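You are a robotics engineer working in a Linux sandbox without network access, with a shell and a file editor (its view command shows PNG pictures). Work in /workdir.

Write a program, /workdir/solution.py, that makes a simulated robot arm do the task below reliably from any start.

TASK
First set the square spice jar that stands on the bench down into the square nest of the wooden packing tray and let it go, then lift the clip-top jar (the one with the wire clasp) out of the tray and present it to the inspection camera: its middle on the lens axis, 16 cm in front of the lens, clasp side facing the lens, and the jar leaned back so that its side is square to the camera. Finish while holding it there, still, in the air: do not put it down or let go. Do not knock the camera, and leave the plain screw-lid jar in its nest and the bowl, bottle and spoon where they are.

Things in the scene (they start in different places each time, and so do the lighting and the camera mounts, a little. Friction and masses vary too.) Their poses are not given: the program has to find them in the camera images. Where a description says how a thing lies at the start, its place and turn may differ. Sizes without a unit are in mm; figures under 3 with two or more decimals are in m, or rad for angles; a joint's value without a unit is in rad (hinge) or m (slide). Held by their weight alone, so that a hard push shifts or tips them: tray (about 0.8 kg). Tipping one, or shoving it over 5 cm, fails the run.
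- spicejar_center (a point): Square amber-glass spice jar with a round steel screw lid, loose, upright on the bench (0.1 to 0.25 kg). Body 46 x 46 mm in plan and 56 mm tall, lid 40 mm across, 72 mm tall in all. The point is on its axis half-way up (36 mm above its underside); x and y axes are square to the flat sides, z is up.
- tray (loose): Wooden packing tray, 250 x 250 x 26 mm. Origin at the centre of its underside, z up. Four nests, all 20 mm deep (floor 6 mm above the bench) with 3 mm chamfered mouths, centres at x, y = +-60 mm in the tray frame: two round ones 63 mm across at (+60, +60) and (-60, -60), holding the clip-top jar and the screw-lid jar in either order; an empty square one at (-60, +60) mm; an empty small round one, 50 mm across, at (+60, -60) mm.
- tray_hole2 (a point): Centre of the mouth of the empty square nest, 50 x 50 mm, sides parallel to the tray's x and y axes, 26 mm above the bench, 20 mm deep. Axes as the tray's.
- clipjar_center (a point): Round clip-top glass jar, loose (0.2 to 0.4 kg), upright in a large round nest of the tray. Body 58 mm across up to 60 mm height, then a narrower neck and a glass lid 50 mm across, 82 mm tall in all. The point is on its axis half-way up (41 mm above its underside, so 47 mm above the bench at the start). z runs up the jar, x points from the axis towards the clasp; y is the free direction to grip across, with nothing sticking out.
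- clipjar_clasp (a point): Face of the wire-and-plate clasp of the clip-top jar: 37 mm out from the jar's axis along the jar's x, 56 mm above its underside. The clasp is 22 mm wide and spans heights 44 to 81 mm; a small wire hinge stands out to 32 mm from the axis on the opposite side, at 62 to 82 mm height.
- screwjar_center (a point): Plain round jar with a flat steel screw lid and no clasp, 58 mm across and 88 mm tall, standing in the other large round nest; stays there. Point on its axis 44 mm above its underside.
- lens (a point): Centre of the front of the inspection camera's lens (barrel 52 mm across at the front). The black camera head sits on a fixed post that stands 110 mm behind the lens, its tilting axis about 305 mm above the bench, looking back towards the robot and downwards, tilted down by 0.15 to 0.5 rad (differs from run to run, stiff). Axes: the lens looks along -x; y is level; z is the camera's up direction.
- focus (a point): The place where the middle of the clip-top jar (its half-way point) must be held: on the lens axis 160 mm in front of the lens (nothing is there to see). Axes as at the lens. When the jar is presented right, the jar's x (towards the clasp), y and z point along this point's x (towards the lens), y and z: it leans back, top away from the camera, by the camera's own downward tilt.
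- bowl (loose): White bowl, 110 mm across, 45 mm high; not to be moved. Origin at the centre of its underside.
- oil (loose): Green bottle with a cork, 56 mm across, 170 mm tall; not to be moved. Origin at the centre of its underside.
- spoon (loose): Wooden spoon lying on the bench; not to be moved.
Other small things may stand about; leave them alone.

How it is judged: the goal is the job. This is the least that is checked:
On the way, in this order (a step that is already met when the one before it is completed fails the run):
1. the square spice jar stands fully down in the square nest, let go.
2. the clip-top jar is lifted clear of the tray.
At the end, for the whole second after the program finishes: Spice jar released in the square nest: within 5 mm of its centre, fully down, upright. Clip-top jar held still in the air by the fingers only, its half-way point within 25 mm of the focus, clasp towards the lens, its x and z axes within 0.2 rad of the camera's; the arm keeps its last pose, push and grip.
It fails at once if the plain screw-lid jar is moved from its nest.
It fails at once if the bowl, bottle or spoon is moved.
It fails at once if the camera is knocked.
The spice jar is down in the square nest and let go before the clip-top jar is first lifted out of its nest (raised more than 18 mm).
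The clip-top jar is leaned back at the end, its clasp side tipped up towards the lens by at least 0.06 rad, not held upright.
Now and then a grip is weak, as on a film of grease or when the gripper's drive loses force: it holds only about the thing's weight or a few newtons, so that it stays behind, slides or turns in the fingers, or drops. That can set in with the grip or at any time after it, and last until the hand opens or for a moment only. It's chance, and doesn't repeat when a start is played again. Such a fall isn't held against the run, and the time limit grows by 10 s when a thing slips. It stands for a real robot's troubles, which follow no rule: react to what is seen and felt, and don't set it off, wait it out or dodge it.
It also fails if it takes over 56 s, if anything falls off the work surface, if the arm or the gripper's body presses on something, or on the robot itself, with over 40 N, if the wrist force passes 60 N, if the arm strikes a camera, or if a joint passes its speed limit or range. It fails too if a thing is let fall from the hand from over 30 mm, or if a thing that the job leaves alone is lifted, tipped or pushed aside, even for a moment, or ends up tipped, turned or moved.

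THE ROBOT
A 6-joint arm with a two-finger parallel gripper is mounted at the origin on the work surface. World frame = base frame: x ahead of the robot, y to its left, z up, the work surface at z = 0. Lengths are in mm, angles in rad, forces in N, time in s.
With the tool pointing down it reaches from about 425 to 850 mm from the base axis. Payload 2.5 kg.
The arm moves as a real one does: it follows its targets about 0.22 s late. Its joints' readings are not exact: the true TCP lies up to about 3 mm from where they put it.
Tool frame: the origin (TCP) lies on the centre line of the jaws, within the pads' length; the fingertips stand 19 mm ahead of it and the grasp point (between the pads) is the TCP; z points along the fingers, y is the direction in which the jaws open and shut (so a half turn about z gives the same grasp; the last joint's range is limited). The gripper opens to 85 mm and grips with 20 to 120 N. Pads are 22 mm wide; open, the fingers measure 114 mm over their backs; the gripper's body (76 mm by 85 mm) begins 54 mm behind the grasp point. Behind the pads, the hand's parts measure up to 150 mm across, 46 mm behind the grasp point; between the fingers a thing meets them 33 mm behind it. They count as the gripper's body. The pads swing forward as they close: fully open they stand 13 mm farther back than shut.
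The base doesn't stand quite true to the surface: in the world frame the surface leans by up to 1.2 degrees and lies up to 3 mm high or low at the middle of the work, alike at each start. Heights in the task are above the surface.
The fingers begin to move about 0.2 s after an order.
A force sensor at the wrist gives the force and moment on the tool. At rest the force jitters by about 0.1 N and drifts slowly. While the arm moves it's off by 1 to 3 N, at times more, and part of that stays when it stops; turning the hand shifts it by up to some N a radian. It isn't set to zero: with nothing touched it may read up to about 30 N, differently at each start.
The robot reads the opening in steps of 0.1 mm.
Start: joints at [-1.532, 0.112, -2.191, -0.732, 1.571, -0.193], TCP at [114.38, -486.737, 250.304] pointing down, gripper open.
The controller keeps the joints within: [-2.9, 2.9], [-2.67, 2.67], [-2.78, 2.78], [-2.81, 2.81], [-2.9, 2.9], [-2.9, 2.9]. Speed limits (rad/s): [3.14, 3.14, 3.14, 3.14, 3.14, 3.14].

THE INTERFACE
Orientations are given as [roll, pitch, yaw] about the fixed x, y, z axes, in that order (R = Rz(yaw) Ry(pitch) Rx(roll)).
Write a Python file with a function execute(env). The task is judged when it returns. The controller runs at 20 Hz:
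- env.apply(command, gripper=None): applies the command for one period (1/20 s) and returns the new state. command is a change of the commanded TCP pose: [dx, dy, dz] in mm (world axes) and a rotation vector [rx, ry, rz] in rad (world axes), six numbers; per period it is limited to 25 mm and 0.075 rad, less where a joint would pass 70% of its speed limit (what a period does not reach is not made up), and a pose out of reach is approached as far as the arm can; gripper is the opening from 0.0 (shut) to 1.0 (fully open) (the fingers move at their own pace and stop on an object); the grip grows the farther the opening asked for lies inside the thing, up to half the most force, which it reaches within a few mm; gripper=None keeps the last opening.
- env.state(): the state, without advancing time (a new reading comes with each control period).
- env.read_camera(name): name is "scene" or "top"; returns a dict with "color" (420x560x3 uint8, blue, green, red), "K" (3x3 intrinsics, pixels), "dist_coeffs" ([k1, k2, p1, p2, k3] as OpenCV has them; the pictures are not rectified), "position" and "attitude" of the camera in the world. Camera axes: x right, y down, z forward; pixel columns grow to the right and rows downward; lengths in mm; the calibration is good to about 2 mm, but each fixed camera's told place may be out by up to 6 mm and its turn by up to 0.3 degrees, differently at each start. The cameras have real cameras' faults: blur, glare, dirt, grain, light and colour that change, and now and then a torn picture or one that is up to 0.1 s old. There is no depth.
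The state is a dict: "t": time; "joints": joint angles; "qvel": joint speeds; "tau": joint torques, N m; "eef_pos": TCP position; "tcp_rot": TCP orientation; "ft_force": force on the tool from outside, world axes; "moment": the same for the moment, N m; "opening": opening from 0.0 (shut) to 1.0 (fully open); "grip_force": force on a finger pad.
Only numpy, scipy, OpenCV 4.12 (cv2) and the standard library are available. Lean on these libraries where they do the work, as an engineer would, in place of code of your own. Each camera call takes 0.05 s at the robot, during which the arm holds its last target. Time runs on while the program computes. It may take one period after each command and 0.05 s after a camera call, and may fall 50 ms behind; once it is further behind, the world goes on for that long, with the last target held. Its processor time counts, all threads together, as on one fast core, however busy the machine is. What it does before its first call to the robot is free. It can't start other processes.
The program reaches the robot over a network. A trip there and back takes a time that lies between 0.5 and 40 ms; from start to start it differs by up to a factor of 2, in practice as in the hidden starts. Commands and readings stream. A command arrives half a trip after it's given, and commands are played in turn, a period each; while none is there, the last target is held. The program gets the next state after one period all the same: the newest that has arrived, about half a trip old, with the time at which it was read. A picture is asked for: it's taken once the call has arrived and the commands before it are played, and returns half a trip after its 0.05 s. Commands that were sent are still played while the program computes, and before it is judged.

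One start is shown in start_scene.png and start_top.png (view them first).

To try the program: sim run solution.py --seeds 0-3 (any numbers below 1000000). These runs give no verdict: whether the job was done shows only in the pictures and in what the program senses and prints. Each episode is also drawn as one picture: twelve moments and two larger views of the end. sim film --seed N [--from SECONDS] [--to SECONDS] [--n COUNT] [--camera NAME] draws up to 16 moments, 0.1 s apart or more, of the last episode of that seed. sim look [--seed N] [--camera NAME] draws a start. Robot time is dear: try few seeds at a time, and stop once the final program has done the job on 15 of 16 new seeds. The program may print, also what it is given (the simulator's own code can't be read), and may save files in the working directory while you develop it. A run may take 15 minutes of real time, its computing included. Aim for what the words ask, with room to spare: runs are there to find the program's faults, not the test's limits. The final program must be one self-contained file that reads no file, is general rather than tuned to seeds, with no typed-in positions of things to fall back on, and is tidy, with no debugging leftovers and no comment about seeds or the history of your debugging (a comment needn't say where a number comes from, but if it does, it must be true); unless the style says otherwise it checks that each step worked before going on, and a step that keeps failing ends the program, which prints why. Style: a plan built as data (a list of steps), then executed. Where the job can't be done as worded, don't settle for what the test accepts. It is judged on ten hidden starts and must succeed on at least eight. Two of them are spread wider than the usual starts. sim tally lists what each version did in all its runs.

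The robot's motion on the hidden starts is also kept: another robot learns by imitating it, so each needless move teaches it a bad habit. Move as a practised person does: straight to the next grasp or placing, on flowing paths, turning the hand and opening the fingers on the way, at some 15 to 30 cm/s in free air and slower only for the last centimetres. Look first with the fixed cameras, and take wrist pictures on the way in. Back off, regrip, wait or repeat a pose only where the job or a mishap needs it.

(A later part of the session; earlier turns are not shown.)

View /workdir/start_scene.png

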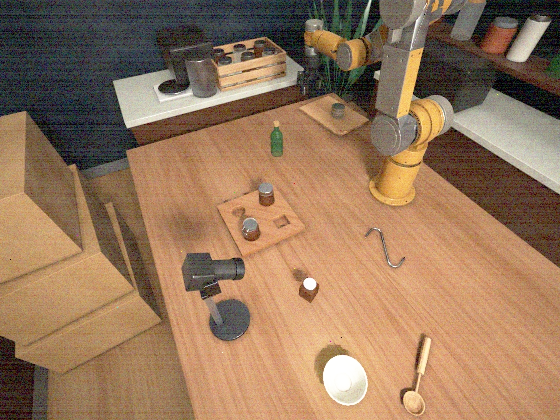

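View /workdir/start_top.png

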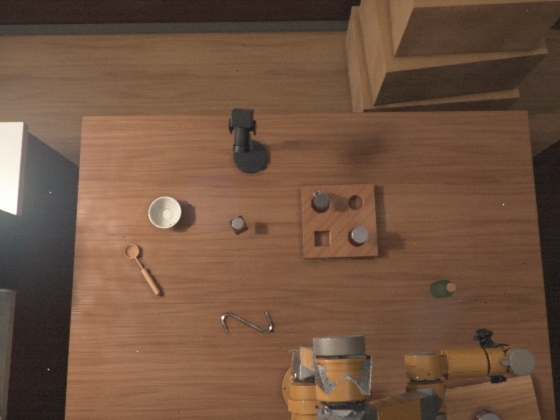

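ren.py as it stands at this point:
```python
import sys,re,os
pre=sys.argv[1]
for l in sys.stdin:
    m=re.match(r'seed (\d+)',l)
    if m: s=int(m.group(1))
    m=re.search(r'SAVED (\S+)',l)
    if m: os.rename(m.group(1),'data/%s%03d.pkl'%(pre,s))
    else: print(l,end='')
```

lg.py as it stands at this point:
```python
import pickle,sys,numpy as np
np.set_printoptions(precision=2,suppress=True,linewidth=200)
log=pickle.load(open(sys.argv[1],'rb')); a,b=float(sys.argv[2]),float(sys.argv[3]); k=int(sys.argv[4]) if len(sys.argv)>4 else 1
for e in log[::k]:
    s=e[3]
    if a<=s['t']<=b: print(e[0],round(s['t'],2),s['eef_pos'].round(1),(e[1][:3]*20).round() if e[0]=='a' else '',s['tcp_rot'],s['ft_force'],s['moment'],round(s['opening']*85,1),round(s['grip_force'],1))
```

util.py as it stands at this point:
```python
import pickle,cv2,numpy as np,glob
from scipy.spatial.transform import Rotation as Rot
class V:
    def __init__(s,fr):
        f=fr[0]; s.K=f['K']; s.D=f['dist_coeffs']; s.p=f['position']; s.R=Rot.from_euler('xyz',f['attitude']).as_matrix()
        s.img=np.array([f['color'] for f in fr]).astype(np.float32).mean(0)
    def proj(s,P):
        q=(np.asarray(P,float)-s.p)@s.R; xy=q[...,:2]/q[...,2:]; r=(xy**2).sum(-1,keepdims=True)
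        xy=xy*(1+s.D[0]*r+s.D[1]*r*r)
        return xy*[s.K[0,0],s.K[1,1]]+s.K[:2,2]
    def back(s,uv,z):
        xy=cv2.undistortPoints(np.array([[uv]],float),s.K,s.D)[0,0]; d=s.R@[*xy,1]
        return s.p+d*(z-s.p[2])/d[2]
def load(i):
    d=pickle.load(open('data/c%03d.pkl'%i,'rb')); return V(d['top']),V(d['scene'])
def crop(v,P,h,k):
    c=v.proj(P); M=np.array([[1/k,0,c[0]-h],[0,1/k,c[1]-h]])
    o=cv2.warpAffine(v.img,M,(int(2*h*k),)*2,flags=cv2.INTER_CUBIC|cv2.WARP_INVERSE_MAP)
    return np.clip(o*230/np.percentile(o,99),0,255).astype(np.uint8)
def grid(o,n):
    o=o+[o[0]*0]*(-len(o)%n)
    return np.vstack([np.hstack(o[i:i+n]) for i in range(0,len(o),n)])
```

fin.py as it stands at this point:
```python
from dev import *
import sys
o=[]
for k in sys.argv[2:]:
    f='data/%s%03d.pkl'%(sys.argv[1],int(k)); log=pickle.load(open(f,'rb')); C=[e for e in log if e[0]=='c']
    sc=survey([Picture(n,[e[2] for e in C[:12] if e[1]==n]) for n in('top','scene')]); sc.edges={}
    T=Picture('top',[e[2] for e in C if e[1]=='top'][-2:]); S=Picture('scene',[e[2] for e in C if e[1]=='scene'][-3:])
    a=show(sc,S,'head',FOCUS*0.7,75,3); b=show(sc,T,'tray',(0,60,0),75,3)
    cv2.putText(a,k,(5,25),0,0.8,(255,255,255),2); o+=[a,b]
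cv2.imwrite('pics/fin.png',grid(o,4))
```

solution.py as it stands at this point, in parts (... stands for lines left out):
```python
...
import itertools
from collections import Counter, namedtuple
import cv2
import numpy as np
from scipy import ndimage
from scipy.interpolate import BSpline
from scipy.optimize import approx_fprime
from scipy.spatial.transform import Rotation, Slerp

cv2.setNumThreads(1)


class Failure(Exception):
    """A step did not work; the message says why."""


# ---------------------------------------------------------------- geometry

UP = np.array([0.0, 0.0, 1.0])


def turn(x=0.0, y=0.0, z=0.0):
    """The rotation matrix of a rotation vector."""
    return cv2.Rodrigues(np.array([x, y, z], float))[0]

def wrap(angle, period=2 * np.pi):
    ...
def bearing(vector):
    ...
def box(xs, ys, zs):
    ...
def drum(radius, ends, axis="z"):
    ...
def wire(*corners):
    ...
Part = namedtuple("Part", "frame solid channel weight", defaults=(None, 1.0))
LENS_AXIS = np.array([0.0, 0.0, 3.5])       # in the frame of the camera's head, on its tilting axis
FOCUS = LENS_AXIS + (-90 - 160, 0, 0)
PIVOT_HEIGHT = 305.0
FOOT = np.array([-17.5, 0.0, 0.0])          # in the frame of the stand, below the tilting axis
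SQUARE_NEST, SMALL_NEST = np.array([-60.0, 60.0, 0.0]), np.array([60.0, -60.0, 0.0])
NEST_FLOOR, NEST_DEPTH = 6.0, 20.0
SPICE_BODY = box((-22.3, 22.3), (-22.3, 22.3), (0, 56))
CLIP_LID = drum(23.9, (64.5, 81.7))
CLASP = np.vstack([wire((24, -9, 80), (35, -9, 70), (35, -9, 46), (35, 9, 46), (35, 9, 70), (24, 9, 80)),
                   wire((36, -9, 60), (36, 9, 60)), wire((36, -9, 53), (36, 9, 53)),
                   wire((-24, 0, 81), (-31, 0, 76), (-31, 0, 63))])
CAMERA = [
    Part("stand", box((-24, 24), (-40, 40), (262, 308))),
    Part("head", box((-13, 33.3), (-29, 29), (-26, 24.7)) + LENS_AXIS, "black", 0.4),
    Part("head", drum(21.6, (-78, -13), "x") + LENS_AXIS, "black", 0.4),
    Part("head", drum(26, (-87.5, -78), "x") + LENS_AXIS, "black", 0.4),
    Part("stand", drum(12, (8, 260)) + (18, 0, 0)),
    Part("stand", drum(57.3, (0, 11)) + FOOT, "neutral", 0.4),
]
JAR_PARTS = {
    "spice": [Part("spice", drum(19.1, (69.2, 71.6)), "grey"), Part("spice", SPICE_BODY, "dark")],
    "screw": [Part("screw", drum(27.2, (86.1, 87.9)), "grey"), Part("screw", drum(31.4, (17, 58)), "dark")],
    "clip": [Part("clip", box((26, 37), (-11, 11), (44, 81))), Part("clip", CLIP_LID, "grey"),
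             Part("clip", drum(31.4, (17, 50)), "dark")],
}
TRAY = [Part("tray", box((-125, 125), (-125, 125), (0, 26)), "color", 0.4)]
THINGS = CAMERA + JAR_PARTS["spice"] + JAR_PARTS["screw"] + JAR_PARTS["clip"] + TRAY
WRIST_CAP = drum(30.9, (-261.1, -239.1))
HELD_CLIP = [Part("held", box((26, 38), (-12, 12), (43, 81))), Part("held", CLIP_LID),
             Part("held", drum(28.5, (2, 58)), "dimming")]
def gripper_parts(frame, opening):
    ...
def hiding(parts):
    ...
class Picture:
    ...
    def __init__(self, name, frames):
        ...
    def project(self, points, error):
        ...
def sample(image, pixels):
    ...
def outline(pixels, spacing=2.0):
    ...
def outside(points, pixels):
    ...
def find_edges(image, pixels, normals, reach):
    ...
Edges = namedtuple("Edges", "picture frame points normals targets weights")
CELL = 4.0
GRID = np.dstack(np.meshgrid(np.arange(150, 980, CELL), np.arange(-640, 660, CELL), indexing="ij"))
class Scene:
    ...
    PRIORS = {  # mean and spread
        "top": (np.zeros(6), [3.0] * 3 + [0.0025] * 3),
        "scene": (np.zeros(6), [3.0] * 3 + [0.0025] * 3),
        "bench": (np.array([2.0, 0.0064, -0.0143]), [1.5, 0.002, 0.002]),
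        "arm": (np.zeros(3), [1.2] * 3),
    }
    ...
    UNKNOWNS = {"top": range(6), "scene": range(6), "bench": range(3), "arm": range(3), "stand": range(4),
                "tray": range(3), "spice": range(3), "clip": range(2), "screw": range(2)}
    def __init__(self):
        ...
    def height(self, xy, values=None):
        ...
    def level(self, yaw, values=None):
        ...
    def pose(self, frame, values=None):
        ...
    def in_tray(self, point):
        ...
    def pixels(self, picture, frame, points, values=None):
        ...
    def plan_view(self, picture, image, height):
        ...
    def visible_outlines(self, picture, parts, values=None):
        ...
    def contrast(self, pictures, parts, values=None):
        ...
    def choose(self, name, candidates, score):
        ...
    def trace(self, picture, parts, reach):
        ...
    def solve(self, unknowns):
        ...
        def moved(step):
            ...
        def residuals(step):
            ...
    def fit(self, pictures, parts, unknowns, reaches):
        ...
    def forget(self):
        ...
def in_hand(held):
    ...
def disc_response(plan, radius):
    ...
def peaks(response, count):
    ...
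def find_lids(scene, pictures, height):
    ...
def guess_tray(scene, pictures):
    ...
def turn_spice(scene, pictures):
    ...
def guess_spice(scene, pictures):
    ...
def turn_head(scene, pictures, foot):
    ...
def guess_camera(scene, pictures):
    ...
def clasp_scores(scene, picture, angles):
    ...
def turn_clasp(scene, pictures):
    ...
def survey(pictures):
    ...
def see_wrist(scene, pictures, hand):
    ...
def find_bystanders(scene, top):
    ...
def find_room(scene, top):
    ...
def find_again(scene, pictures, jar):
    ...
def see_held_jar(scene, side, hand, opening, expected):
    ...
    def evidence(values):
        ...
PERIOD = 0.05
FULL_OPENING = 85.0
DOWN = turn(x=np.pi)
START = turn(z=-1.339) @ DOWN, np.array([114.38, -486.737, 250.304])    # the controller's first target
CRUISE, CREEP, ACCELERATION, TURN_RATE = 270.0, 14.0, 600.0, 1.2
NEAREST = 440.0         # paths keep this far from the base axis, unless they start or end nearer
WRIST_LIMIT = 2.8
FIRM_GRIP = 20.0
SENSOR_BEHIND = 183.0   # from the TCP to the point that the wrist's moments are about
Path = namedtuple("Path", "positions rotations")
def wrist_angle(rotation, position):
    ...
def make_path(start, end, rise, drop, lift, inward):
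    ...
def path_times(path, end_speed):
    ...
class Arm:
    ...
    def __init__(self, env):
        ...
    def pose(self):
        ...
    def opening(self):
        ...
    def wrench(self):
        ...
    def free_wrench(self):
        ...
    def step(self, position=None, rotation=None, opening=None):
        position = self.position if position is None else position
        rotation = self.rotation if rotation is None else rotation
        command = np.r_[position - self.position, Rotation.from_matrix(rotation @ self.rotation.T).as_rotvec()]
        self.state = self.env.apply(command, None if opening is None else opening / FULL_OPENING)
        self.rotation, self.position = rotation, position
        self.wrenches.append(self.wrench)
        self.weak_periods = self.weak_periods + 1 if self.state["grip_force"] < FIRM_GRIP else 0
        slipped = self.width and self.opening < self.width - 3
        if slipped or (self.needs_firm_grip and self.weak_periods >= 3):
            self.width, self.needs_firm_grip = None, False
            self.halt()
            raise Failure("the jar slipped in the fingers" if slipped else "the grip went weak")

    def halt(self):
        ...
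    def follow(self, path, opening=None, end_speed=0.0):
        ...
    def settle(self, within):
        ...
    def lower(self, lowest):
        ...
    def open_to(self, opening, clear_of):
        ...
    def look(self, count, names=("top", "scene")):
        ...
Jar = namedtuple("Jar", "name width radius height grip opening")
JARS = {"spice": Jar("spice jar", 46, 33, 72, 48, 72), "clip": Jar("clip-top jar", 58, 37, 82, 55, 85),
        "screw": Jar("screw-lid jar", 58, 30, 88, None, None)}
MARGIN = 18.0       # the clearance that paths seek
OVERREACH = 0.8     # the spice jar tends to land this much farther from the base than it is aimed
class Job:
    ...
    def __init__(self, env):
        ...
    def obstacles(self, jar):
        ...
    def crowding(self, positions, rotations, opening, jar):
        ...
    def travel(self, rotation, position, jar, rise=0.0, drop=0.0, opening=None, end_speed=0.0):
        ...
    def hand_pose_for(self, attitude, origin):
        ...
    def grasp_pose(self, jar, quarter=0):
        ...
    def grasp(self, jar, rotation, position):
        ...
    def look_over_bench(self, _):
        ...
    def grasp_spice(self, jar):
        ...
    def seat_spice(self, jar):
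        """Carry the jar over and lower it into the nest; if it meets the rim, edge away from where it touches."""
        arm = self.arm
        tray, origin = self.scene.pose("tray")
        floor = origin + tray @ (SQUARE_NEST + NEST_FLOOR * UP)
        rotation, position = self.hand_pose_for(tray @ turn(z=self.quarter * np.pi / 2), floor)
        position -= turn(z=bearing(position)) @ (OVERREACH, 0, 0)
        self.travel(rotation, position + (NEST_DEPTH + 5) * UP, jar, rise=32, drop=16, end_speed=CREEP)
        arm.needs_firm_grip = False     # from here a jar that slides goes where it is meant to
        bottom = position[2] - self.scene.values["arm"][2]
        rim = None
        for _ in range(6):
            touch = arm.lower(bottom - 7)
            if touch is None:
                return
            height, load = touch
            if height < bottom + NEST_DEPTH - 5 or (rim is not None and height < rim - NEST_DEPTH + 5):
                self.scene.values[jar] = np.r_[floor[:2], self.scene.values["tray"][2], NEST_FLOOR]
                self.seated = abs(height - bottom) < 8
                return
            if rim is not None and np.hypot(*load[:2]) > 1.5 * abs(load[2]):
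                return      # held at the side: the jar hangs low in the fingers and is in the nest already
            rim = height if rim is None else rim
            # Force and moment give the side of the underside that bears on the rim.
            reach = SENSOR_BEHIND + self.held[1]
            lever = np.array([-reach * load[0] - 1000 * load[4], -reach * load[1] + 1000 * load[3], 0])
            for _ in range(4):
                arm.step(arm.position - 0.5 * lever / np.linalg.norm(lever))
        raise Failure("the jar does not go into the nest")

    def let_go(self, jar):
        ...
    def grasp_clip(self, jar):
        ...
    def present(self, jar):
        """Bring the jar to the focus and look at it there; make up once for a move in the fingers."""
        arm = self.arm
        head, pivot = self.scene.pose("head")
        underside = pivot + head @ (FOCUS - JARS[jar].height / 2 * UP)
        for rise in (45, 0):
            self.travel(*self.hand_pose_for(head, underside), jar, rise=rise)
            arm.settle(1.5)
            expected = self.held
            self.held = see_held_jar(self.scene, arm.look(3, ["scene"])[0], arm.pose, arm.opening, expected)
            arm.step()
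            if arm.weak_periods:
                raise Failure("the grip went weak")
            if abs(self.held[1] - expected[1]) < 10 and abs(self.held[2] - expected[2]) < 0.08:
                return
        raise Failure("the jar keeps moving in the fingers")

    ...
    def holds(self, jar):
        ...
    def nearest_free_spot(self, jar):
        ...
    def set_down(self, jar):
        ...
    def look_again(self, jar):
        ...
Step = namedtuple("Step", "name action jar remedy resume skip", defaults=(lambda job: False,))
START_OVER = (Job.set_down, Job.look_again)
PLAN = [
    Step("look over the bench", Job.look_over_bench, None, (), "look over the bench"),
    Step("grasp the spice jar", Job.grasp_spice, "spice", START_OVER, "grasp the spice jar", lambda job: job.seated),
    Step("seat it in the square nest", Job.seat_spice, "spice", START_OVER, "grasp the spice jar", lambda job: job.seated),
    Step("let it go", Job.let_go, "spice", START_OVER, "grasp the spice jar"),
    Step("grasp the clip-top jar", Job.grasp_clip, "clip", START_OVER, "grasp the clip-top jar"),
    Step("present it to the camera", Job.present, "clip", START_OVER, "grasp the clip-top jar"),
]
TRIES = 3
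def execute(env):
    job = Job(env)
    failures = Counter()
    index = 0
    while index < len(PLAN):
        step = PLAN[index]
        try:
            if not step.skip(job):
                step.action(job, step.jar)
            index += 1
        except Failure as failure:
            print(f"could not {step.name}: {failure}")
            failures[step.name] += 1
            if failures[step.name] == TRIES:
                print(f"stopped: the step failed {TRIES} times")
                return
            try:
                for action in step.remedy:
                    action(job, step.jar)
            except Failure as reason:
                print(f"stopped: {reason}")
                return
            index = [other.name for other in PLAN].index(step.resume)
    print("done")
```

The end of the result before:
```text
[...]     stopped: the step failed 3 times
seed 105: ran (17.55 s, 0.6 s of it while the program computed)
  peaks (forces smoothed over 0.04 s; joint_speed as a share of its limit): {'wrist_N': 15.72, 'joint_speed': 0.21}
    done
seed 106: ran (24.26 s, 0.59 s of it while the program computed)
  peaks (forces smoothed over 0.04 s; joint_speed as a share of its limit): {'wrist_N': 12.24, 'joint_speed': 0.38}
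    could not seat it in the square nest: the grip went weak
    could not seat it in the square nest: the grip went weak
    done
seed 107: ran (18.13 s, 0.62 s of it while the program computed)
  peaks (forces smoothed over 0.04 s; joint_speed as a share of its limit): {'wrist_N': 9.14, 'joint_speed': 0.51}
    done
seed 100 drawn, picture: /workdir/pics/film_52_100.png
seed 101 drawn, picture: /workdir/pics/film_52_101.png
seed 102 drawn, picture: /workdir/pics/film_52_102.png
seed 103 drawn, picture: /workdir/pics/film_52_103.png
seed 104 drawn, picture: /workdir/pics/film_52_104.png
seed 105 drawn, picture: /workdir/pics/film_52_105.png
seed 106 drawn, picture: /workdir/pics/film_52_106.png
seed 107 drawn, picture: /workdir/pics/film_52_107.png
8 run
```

```bash
cd /workdir; sim film --seed 104 --from 5 --to 21 --n 16; cat solution.py wrap.py > d3.py; sim run d3.py --seeds 104,106 | python3 ren.py s | grep -v "printed\|drawn"; python3 lg.py data/s035.pkl 12.8 15.5
```

View /workdir/pics/film_52_104.png

```text
picture: /workdir/pics/part_1_104.png
seed 104: ran (16.35 s, 0.64 s of it while the program computed)
  peaks (forces smoothed over 0.04 s; joint_speed as a share of its limit): {'wrist_N': 9.19, 'joint_speed': 0.25}
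      touch h=-0.2 F [-1.5  1.1 10.2] lever [-19. -17.] yaw -0.26 t 9.5
      crowding 16 at t=9.8
      held [-0.059 55.956  0.   ] [-0.059 55.911 -0.002]
    done
seed 106: ran (18.63 s, 0.56 s of it while the program computed)
  peaks (forces smoothed over 0.04 s; joint_speed as a share of its limit): {'wrist_N': 10.89, 'joint_speed': 0.4}
      touch h=-0.1 F [-3.3  1.9 13.1] lever [-9. -7.] yaw -0.03 t 11.2
      crowding 17 at t=11.4
      held [-0.076 55.941  0.   ] [-0.076 53.02   0.012]
    done
2 run
a 12.82 [ 643.1 -101.    65.6] [0. 0. 0.] [3.13 0.01 1.11] [-5.68  0.45  4.85] [0.07 0.25 0.06] 55.9 67.6
a 12.87 [ 643.1 -101.    65.6] [ 0.  0. 22.] [3.13 0.01 1.11] [-7.07  0.44  4.52] [0.15 0.59 0.06] 55.9 67.4
a 12.92 [ 643.1 -101.    65.6] [ 0.  0. 37.] [3.13 0.01 1.11] [-6.59  0.35  2.69] [0.09 0.47 0.05] 55.9 67.1
a 12.97 [ 643.1 -101.    65.6] [ 0.  0. 72.] [3.13 0.01 1.11] [-6.36  0.25  2.07] [0.09 0.44 0.05] 55.9 6.0
a 13.02 [ 643.  -101.    65.6] [  0.   0. 101.] [3.13 0.01 1.11] [-5.04 -0.07  0.8 ] [-0.01  0.12  0.05] 55.9 6.0
a 13.07 [ 642.3 -100.9   65.7] [  0.   0. 130.] [3.13 0.01 1.11] [-6.36 -0.62 -2.87] [-0.06  0.14  0.05] 55.9 6.0
a 13.12 [ 641.  -100.5   66.3] [   2.   -2. -338.] [3.13 0.01 1.11] [-4.97 -0.66 -6.22] [-0.09 -0.08  0.06] 55.9 6.0
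a 13.17 [ 640.9 -100.4   69.2] [0. 0. 0.] [3.13 0.01 1.11] [-6.98  0.58 -4.37] [0.04 0.44 0.04] 55.9 6.0
a 13.22 [ 642.9 -100.8   72.6] [0. 0. 0.] [3.13 0.01 1.11] [-4.78  0.68 -1.14] [0.01 0.1  0.07] 55.9 6.0
a 13.27 [ 642.4 -100.9   71.4] [0. 0. 0.] [3.13 0.01 1.11] [-6.39 -0.29 -3.17] [-0.02  0.29  0.05] 55.9 6.0
a 13.32 [ 641.4 -100.6   68.7] [0. 0. 0.] [3.13 0.01 1.11] [-6.56 -0.33 -4.87] [-0.    0.32  0.04] 55.9 6.0
a 13.37 [ 641.3 -100.3   67.2] [0. 0. 0.] [3.13 0.01 1.11] [-6.56  0.27 -5.12] [0.02 0.29 0.05] 55.9 6.0
a 13.42 [ 641.3 -100.5   66.5] [-2.  3.  0.] [3.13 0.01 1.11] [-6.1   0.18 -4.38] [-0.    0.27  0.06] 55.9 6.0
a 13.47 [ 641.4 -100.6   65.9] [  0.   0. -14.] [3.13 0.01 1.11] [-6.22 -0.09 -4.36] [-0.    0.28  0.07] 55.9 6.0
a 13.52 [ 641.6 -100.5   65.7] [  0.   0. -14.] [3.13 0.01 1.11] [-6.02 -0.2  -4.03] [0.01 0.27 0.06] 55.9 6.0
a 13.57 [ 641.9 -100.6   65.7] [  0.   0. -14.] [3.13 0.01 1.11] [-6.21  0.08 -4.2 ] [0.01 0.29 0.06] 55.9 6.0
a 13.62 [ 642.2 -100.8   65.6] [  0.   0. -14.] [3.13 0.01 1.11] [-6.49  0.29 -2.92] [0.   0.31 0.07] 55.9 6.0
a 13.67 [ 642.6 -100.8   65.6] [  0.   0. -14.] [3.13 0.01 1.11] [-6.89  0.52 -0.43] [0.02 0.38 0.06] 55.9 6.0
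a 13.72 [ 643.  -100.9   65.6] [ 0.  0. 79.] [3.13 0.01 1.11] [-7.45  0.68  2.34] [0.18 0.68 0.05] 55.9 6.0
a 13.77 [ 643.4 -101.1   65.6] [0. 0. 0.] [3.13 0.01 1.11] [-7.86  0.59  5.05] [0.23 0.82 0.06] 55.9 6.0
a 13.82 [ 643.4 -101.1   65.6] [0. 0. 0.] [3.13 0.01 1.11] [-6.98  0.44  3.21] [0.14 0.57 0.04] 55.9 67.4
a 13.87 [ 643.4 -101.1   65.6] [0. 0. 0.] [3.13 0.01 1.11] [-7.05  0.42  3.62] [0.15 0.57 0.05] 55.9 67.4
a 13.92 [ 643.4 -101.1   65.6] [0. 0. 0.] [3.13 0.01 1.11] [-5.47  0.17  0.7 ] [0.03 0.16 0.06] 55.9 67.0
a 13.97 [ 643.2 -101.1   65.6] [0. 0. 0.] [3.13 0.01 1.11] [-5.32  0.22 -0.18] [0.02 0.18 0.05] 55.9 67.0
a 14.02 [ 642.5 -100.9   65. ] [0. 0. 0.] [3.13 0.01 1.11] [-6.78  0.28 -1.21] [0.03 0.31 0.05] 60.6 0.0
a 14.07 [ 642.3 -100.8   64.9] [0. 0. 0.] [3.13 0.01 1.11] [-6.24  0.28 -2.13] [0.02 0.31 0.06] 67.6 0.0
a 14.12 [ 642.6 -100.9   65.5] [0. 0. 0.] [3.13 0.01 1.11] [-6.12  0.15 -1.86] [0.02 0.28 0.06] 74.4 0.0
a 14.17 [ 642.6 -100.9   65.9] [ 0. -0. -7.] [3.13 0.01 1.11] [-6.18  0.36 -1.99] [0.02 0.28 0.07] 81.0 0.0
a 14.22 [ 642.6 -100.9   66. ] [  0.  -0. -19.] [3.13 0.01 1.11] [-6.19  0.44 -1.82] [0.03 0.29 0.06] 84.8 0.0
a 14.27 [ 642.5 -100.8   66. ] [ 0. -0. -7.] [3.13 0.01 1.11] [-6.25  0.45 -1.87] [0.03 0.29 0.06] 85.0 0.0
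a 14.32 [ 642.4 -100.8   65.8] [0. 0. 0.] [3.13 0.01 1.11] [-6.16  0.36 -2.07] [0.02 0.29 0.06] 85.0 0.0
a 14.37 [ 642.4 -100.8   65.8] [0. 0. 0.] [3.13 0.01 1.11] [-6.09  0.35 -1.97] [0.03 0.28 0.05] 85.0 0.0
a 14.42 [ 642.4 -100.8   65.9] [0. 0. 0.] [3.13 0.01 1.11] [-6.08  0.14 -1.67] [0.02 0.28 0.05] 85.0 0.0
a 14.47 [ 642.4 -100.8   65.8] [0. 0. 0.] [3.13 0.01 1.11] [-6.41  0.24 -1.73] [0.02 0.29 0.05] 85.0 0.0
a 14.52 [ 642.3 -100.8   65.5] [0. 0. 0.] [3.13 0.01 1.11] [-6.35  0.3  -2.14] [0.02 0.28 0.06] 80.5 0.0
a 14.57 [ 642.2 -100.7   65.2] [0. 0. 0.] [3.13 0.01 1.11] [-6.36  0.08 -1.92] [0.01 0.3  0.05] 73.9 0.0
a 14.62 [ 642.2 -100.8   65. ] [0. 0. 0.] [3.13 0.01 1.11] [-6.28  0.01 -1.73] [0.   0.28 0.04] 67.1 0.0
a 14.67 [ 642.2 -100.8   64.9] [0. 0. 0.] [3.13 0.01 1.11] [-6.06  0.07 -1.49] [0.01 0.28 0.06] 60.0 0.0
a 14.72 [ 643.  -101.    65.9] [0. 0. 0.] [3.13 0.01 1.11] [-5.7   0.5  -4.45] [0.03 0.29 0.04] 55.9 65.7
a 14.77 [ 642.8 -100.9   65.5] [0. 0. 0.] [3.13 0.01 1.11] [-6.12  0.31  6.38] [0.08 0.34 0.06] 55.9 67.0
a 14.82 [ 642.8 -100.9   65.5] [ 0.  0. 22.] [3.13 0.01 1.11] [-6.93  0.16  4.75] [0.12 0.57 0.06] 55.9 66.7
a 14.87 [ 642.8 -100.9   65.5] [ 0.  0. 37.] [3.13 0.01 1.11] [-6.78  0.26  3.83] [0.11 0.59 0.05] 55.9 66.6
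a 14.92 [ 642.8 -100.9   65.5] [ 0.  0. 72.] [3.13 0.01 1.11] [-6.79  0.33  3.44] [0.14 0.57 0.05] 55.9 66.6
a 14.97 [ 642.8 -100.9   65.5] [  0.   0. 101.] [3.13 0.01 1.11] [-4.99 -0.13  1.03] [-0.02  0.14  0.05] 55.9 66.4
a 15.02 [ 642.1 -100.8   65.5] [  0.   0. 130.] [3.13 0.01 1.11] [-5.26 -0.61 -1.85] [-0.07  0.11  0.07] 55.9 66.0
a 15.07 [ 640.6 -100.3   65.9] [  0.   0. 159.] [3.14 0.01 1.11] [-5.84 -0.35 -6.2 ] [-0.09  0.02  0.05] 55.9 65.8
a 15.12 [ 640.1 -100.1   68.8] [ -0.   0. 188.] [3.14 0.01 1.11] [-5.64  0.65 -6.01] [-0.04 -0.01  0.07] 55.9 65.8
a 15.17 [ 640.5 -100.2   74.2] [ -1.   1. 217.] [3.14 0.01 1.11] [-6.36 -0.44 -4.42] [0.   0.26 0.05] 55.9 65.8
a 15.22 [ 641.  -100.5   81.1] [-12.  18. 211.] [3.13 0.01 1.11] [-6.45  0.07 -4.9 ] [-0.01  0.27  0.06] 55.9 65.8
a 15.27 [ 641.5 -100.5   89.2] [-35.  52. 194.] [3.13 0.01 1.11] [-5.91  0.03 -5.24] [0.   0.25 0.06] 55.9 65.8
a 15.32 [ 641.6 -100.6   98.1] [-61.  90. 190.] [3.13 0.01 1.1 ] [-6.91  0.63 -5.4 ] [0.01 0.26 0.05] 55.9 65.8
a 15.37 [ 641.3 -100.3  107.5] [-86. 128. 184.] [3.13 0.01 1.1 ] [-6.3  -0.18 -4.12] [-0.05  0.25  0.05] 55.9 65.8
a 15.42 [640.5 -98.9 117.2] [-86. 127. 159.] [3.13 0.01 1.08] [-6.22 -0.97 -3.65] [-0.09  0.23  0.05] 55.9 65.8
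a 15.47 [638.8 -96.1 127. ] [-77. 114. 141.] [ 3.13 -0.    1.06] [-5.07 -1.21 -1.85] [-0.05  0.24  0.06] 55.9 65.8
```

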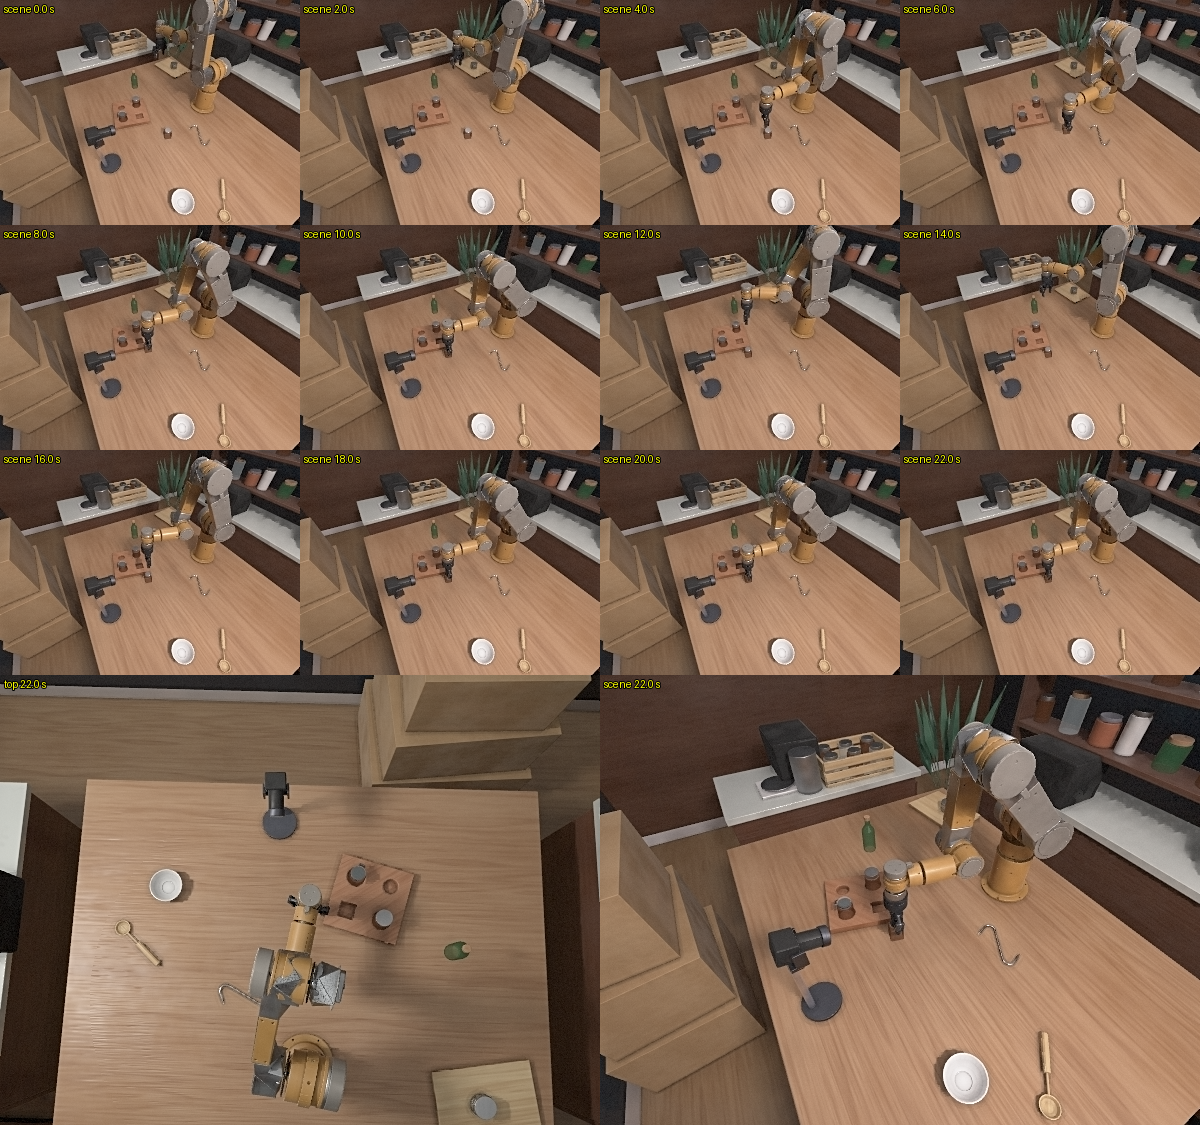

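```bash
cd /workdir; python3 - <<'E'
s=open('solution.py').read()
def rep(a,b):
    global s
    assert s.count(a)==1,(s.count(a),a); s=s.replace(a,b)
rep('''    """A step did not work; the message says why."""
''','''    """A step did not work; the message says why."""


class WeakGrip(Failure):
    """The fingers still have the jar, but press on it too little."""
''')
rep('''raise Failure("the jar slipped in the fingers" if slipped else "the grip went weak")''','''raise Failure("the jar slipped in the fingers") if slipped else WeakGrip("the grip went weak")''')
rep('''                raise Failure("the grip went weak")''','''                raise WeakGrip("the grip went weak")''')
rep('''        self.travel(rotation, position + (NEST_DEPTH + 5) * UP, jar, rise=32, drop=16, end_speed=CREEP)
''','''        above = position + (NEST_DEPTH + 5) * UP
        try:
            self.travel(rotation, above, jar, rise=32, drop=16, end_speed=CREEP)
        except WeakGrip:
            if np.linalg.norm((arm.position - above)[:2]) > 110 or arm.opening < JARS[jar].width - 3:
                raise
            arm.width = arm.opening     # the nest is the nearest place to set it down
            self.travel(rotation, above, jar, drop=np.clip(arm.position[2] - above[2], 0, 16), end_speed=CREEP)
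''')
rep("TRIES = 3","TRIES = 6")
rep('''            failures[step.name] += 1
            if failures[step.name] == TRIES:
                print(f"stopped: the step failed {TRIES} times")
                return
''','')
rep('''                return
            index = [other''','''                return
            failures[step.name] += 1
            if failures[step.name] == TRIES:
                print(f"stopped: the step failed {TRIES} times")
                return
            index = [other''')
open('solution.py','w').write(s)
E
run(){ (cat solution.py wrap.py inj.py; echo "MODE=$2") > i$1.py; echo "== $2"; sim run i$1.py --seeds $1 | python3 ren.py s | grep -v "printed\|drawn\|1 run\|crowding 1[567]"; }
run 104 "('spice',1.2,99,None)"; run 40 "('spice',2.2,0.1,47.3)"; python3 lg.py data/s104.pkl 6.3 9 3
```

```text
== ('spice',1.2,99,None)
seed 104: ran (16.83 s, 0.53 s of it while the program computed)
  peaks (forces smoothed over 0.04 s; joint_speed as a share of its limit): {'wrist_N': 9.17, 'joint_speed': 0.25}
      touch h=-0.2 F [-1.8  0.5 10.6] lever [-11.  -6.] yaw -0.26 t 10.0
      inject over 10.0
      held [-0.053 55.959  0.   ] [-0.053 55.891 -0.   ]
    done
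== ('spice',2.2,0.1,47.3)
seed 40: ran (22.53 s, 0.66 s of it while the program computed)
  peaks (forces smoothed over 0.04 s; joint_speed as a share of its limit): {'wrist_N': 18.91, 'joint_speed': 0.2}
      inject over 7.7
      touch h=16.7 F [-6.8  1.5 19. ] lever [10.  1.] yaw -0.31 t 8.1
      touch h=16.7 F [-2.3  0.9  9.1] lever [ 3. -3.] yaw -0.31 t 8.8
      touch h=16.7 F [-4.2 -0.1 11.2] lever [5. 9.] yaw -0.31 t 9.4
      touch h=16.6 F [-4.5  2.3 10.4] lever [ 6. -5.] yaw -0.31 t 10.0
      touch h=16.6 F [-6.5  1.2 12.5] lever [9. 7.] yaw -0.31 t 10.7
      touch h=16.6 F [-6.7  2.9 12.6] lever [ 12. -10.] yaw -0.31 t 11.3
    could not seat it in the square nest: the jar does not go into the nest
      touch h=15.1 F [-8.8  1.1  4.7] lever [56. 15.] yaw -0.31 t 12.0
      held [-0.207 56.005  0.   ] [-0.207 53.767  0.028]
    done
a 6.4 [442.5  18.7  97.5] [  97. -250.    9.] [ 3.13 -0.01 -0.31] [ 3.47 -8.75  7.84] [-0.06  0.17  0.16] 44.8 66.5
a 6.55 [456.7 -18.   98.8] [  96. -247.    9.] [ 3.13 -0.01 -0.3 ] [ 1.62 -8.16  7.86] [-0.05  0.15  0.16] 44.8 6.0
a 6.7 [471.4 -55.1 101.2] [-131.  335.  -16.] [ 3.13 -0.01 -0.28] [ 2.27 -7.48  7.62] [-0.08  0.13  0.17] 44.8 6.0
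a 6.85 [479.1 -75.7 102.3] [0. 0. 0.] [ 3.13 -0.01 -0.28] [ 2.43 -8.22  7.64] [-0.07  0.12  0.16] 44.8 6.0
a 7.0 [479.5 -77.5 101.8] [  5. -13.   1.] [ 3.13 -0.01 -0.27] [ 1.73 -8.24  7.46] [-0.06  0.15  0.16] 44.8 6.0
a 7.15 [480.5 -78.9 102. ] [ 35. -90.   4.] [ 3.13 -0.01 -0.27] [ 1.55 -7.87  7.38] [-0.03  0.15  0.17] 44.8 6.0
a 7.3 [483.3 -85.8 102.3] [  57. -146.    6.] [ 3.13 -0.01 -0.27] [ 0.93 -7.08  6.93] [-0.02  0.17  0.16] 44.8 6.0
a 7.45 [ 489.5 -101.4  103.1] [ 26. -67. -14.] [ 3.13 -0.01 -0.27] [ 2.18 -8.26  7.49] [-0.08  0.16  0.17] 44.8 6.0
a 7.6 [ 495.6 -116.9  103.3] [  0.  -0. -70.] [ 3.13 -0.01 -0.27] [ 2.78 -9.37  8.16] [-0.12  0.13  0.17] 44.8 6.0
a 7.75 [ 497.2 -123.1   96.7] [  0.   0. -43.] [ 3.13 -0.01 -0.27] [ 2.17 -8.41  6.96] [-0.08  0.17  0.18] 44.8 6.0
a 7.9 [ 498.1 -124.8   89.3] [  0.   0. -14.] [ 3.13 -0.01 -0.27] [ 2.9  -8.2   7.27] [-0.09  0.14  0.16] 44.8 6.0
a 8.05 [ 498.5 -125.3   84.4] [  0.   0. -14.] [ 3.13 -0.01 -0.26] [ 2.14 -8.32  7.65] [-0.06  0.17  0.17] 44.8 6.0
a 8.2 [ 498.8 -125.7   81.9] [  0.   0. -14.] [ 3.13 -0.01 -0.26] [ 2.51 -8.28  7.88] [-0.06  0.16  0.16] 44.8 6.0
a 8.35 [ 498.9 -125.8   79.7] [  0.   0. -14.] [ 3.13 -0.01 -0.26] [ 1.81 -8.1   7.24] [-0.07  0.15  0.17] 44.8 6.0
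a 8.5 [ 498.9 -125.9   77.6] [  0.   0. -14.] [ 3.13 -0.01 -0.27] [ 1.84 -8.67  7.31] [-0.06  0.16  0.16] 44.8 6.0
a 8.65 [ 498.9 -125.9   75.4] [  0.   0. -14.] [ 3.13 -0.01 -0.27] [ 2.28 -7.87  7.48] [-0.07  0.16  0.16] 44.8 6.0
a 8.8 [ 498.9 -125.9   73.3] [  0.   0. -14.] [ 3.13 -0.01 -0.27] [ 1.67 -8.27  7.89] [-0.06  0.16  0.15] 44.8 6.0
a 8.95 [ 498.9 -125.9   71.2] [  0.   0. -14.] [ 3.13 -0.01 -0.27] [ 1.77 -8.03  7.64] [-0.08  0.16  0.16] 44.8 6.0
```

```bash
cd /workdir; python3 - <<'E'
s=open('solution.py').read()
a=s.index("            height, load = touch\n");b=s.index('        raise Failure("the jar does not go into the nest")')
s=s[:a]+'''            height, load = touch
            # Force and moment give the point of the underside that bears: lever / load[2] from its centre.
            reach = SENSOR_BEHIND + self.held[1]
            lever = np.array([-reach * load[0] - 1000 * load[4], -reach * load[1] + 1000 * load[3], 0])
            at_edge = np.linalg.norm(lever) > 12 * load[2]
            against_wall = rim is not None and np.hypot(*load[:2]) > 1.5 * load[2]
            lowest_rim = bottom + NEST_DEPTH - 2.5 if rim is None else rim - 10
            if height < lowest_rim or against_wall or not at_edge:
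                self.scene.values[jar] = np.r_[floor[:2], self.scene.values["tray"][2], NEST_FLOOR]
                self.seated = abs(height - bottom) < 8
                return
            rim = height if rim is None else rim
            for _ in range(4):
                arm.step(arm.position - 0.5 * lever / np.linalg.norm(lever))
'''+s[b:]
open('solution.py','w').write(s)
E
cat > ends.py <<'E'
import sys,glob,cv2,numpy as np,os
from util import grid
o=[]
for k in sys.argv[1:]:
    f=max(glob.glob('pics/film_*_%s.png'%k),key=os.path.getmtime); im=cv2.imread(f)[675:]
    a=np.hstack([im[70:300,170:470],im[130:360,730:1030]]); a=cv2.resize(a,None,fx=1.6,fy=1.6,interpolation=cv2.INTER_CUBIC)
    cv2.putText(a,k,(5,25),0,0.8,(255,255,255),2);o.append(a)
cv2.imwrite('pics/fin.png',grid(o,2))
E
sim run solution.py --seeds 200-207 | grep -v "printed\|drawn"; python3 ends.py $(seq 200 207)
```

View /workdir/pics/fin.png

```text
seed 200: ran (17.13 s, 0.62 s of it while the program computed)
  peaks (forces smoothed over 0.04 s; joint_speed as a share of its limit): {'wrist_N': 8.21, 'joint_speed': 0.27}
    done
seed 201: ran (17.34 s, 0.62 s of it while the program computed)
  peaks (forces smoothed over 0.04 s; joint_speed as a share of its limit): {'wrist_N': 12.31, 'joint_speed': 0.25}
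    done
seed 202: ran (19.35 s, 0.6 s of it while the program computed)
  peaks (forces smoothed over 0.04 s; joint_speed as a share of its limit): {'wrist_N': 14.52, 'joint_speed': 0.45}
    done
seed 203: ran (17.12 s, 0.62 s of it while the program computed)
  peaks (forces smoothed over 0.04 s; joint_speed as a share of its limit): {'wrist_N': 9.43, 'joint_speed': 0.49}
    done
seed 204: ran (17.17 s, 0.7 s of it while the program computed)
  peaks (forces smoothed over 0.04 s; joint_speed as a share of its limit): {'wrist_N': 6.25, 'joint_speed': 0.28}
    done
seed 205: ran (17.0 s, 0.59 s of it while the program computed)
  peaks (forces smoothed over 0.04 s; joint_speed as a share of its limit): {'wrist_N': 7.95, 'joint_speed': 0.36}
    done
seed 206: ran (23.57 s, 0.7 s of it while the program computed)
  peaks (forces smoothed over 0.04 s; joint_speed as a share of its limit): {'wrist_N': 10.9, 'joint_speed': 0.32}
    could not seat it in the square nest: the jar does not go into the nest
    done
seed 207: ran (17.93 s, 0.72 s of it while the program computed)
  peaks (forces smoothed over 0.04 s; joint_speed as a share of its limit): {'wrist_N': 8.31, 'joint_speed': 0.22}
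    done
8 run
```

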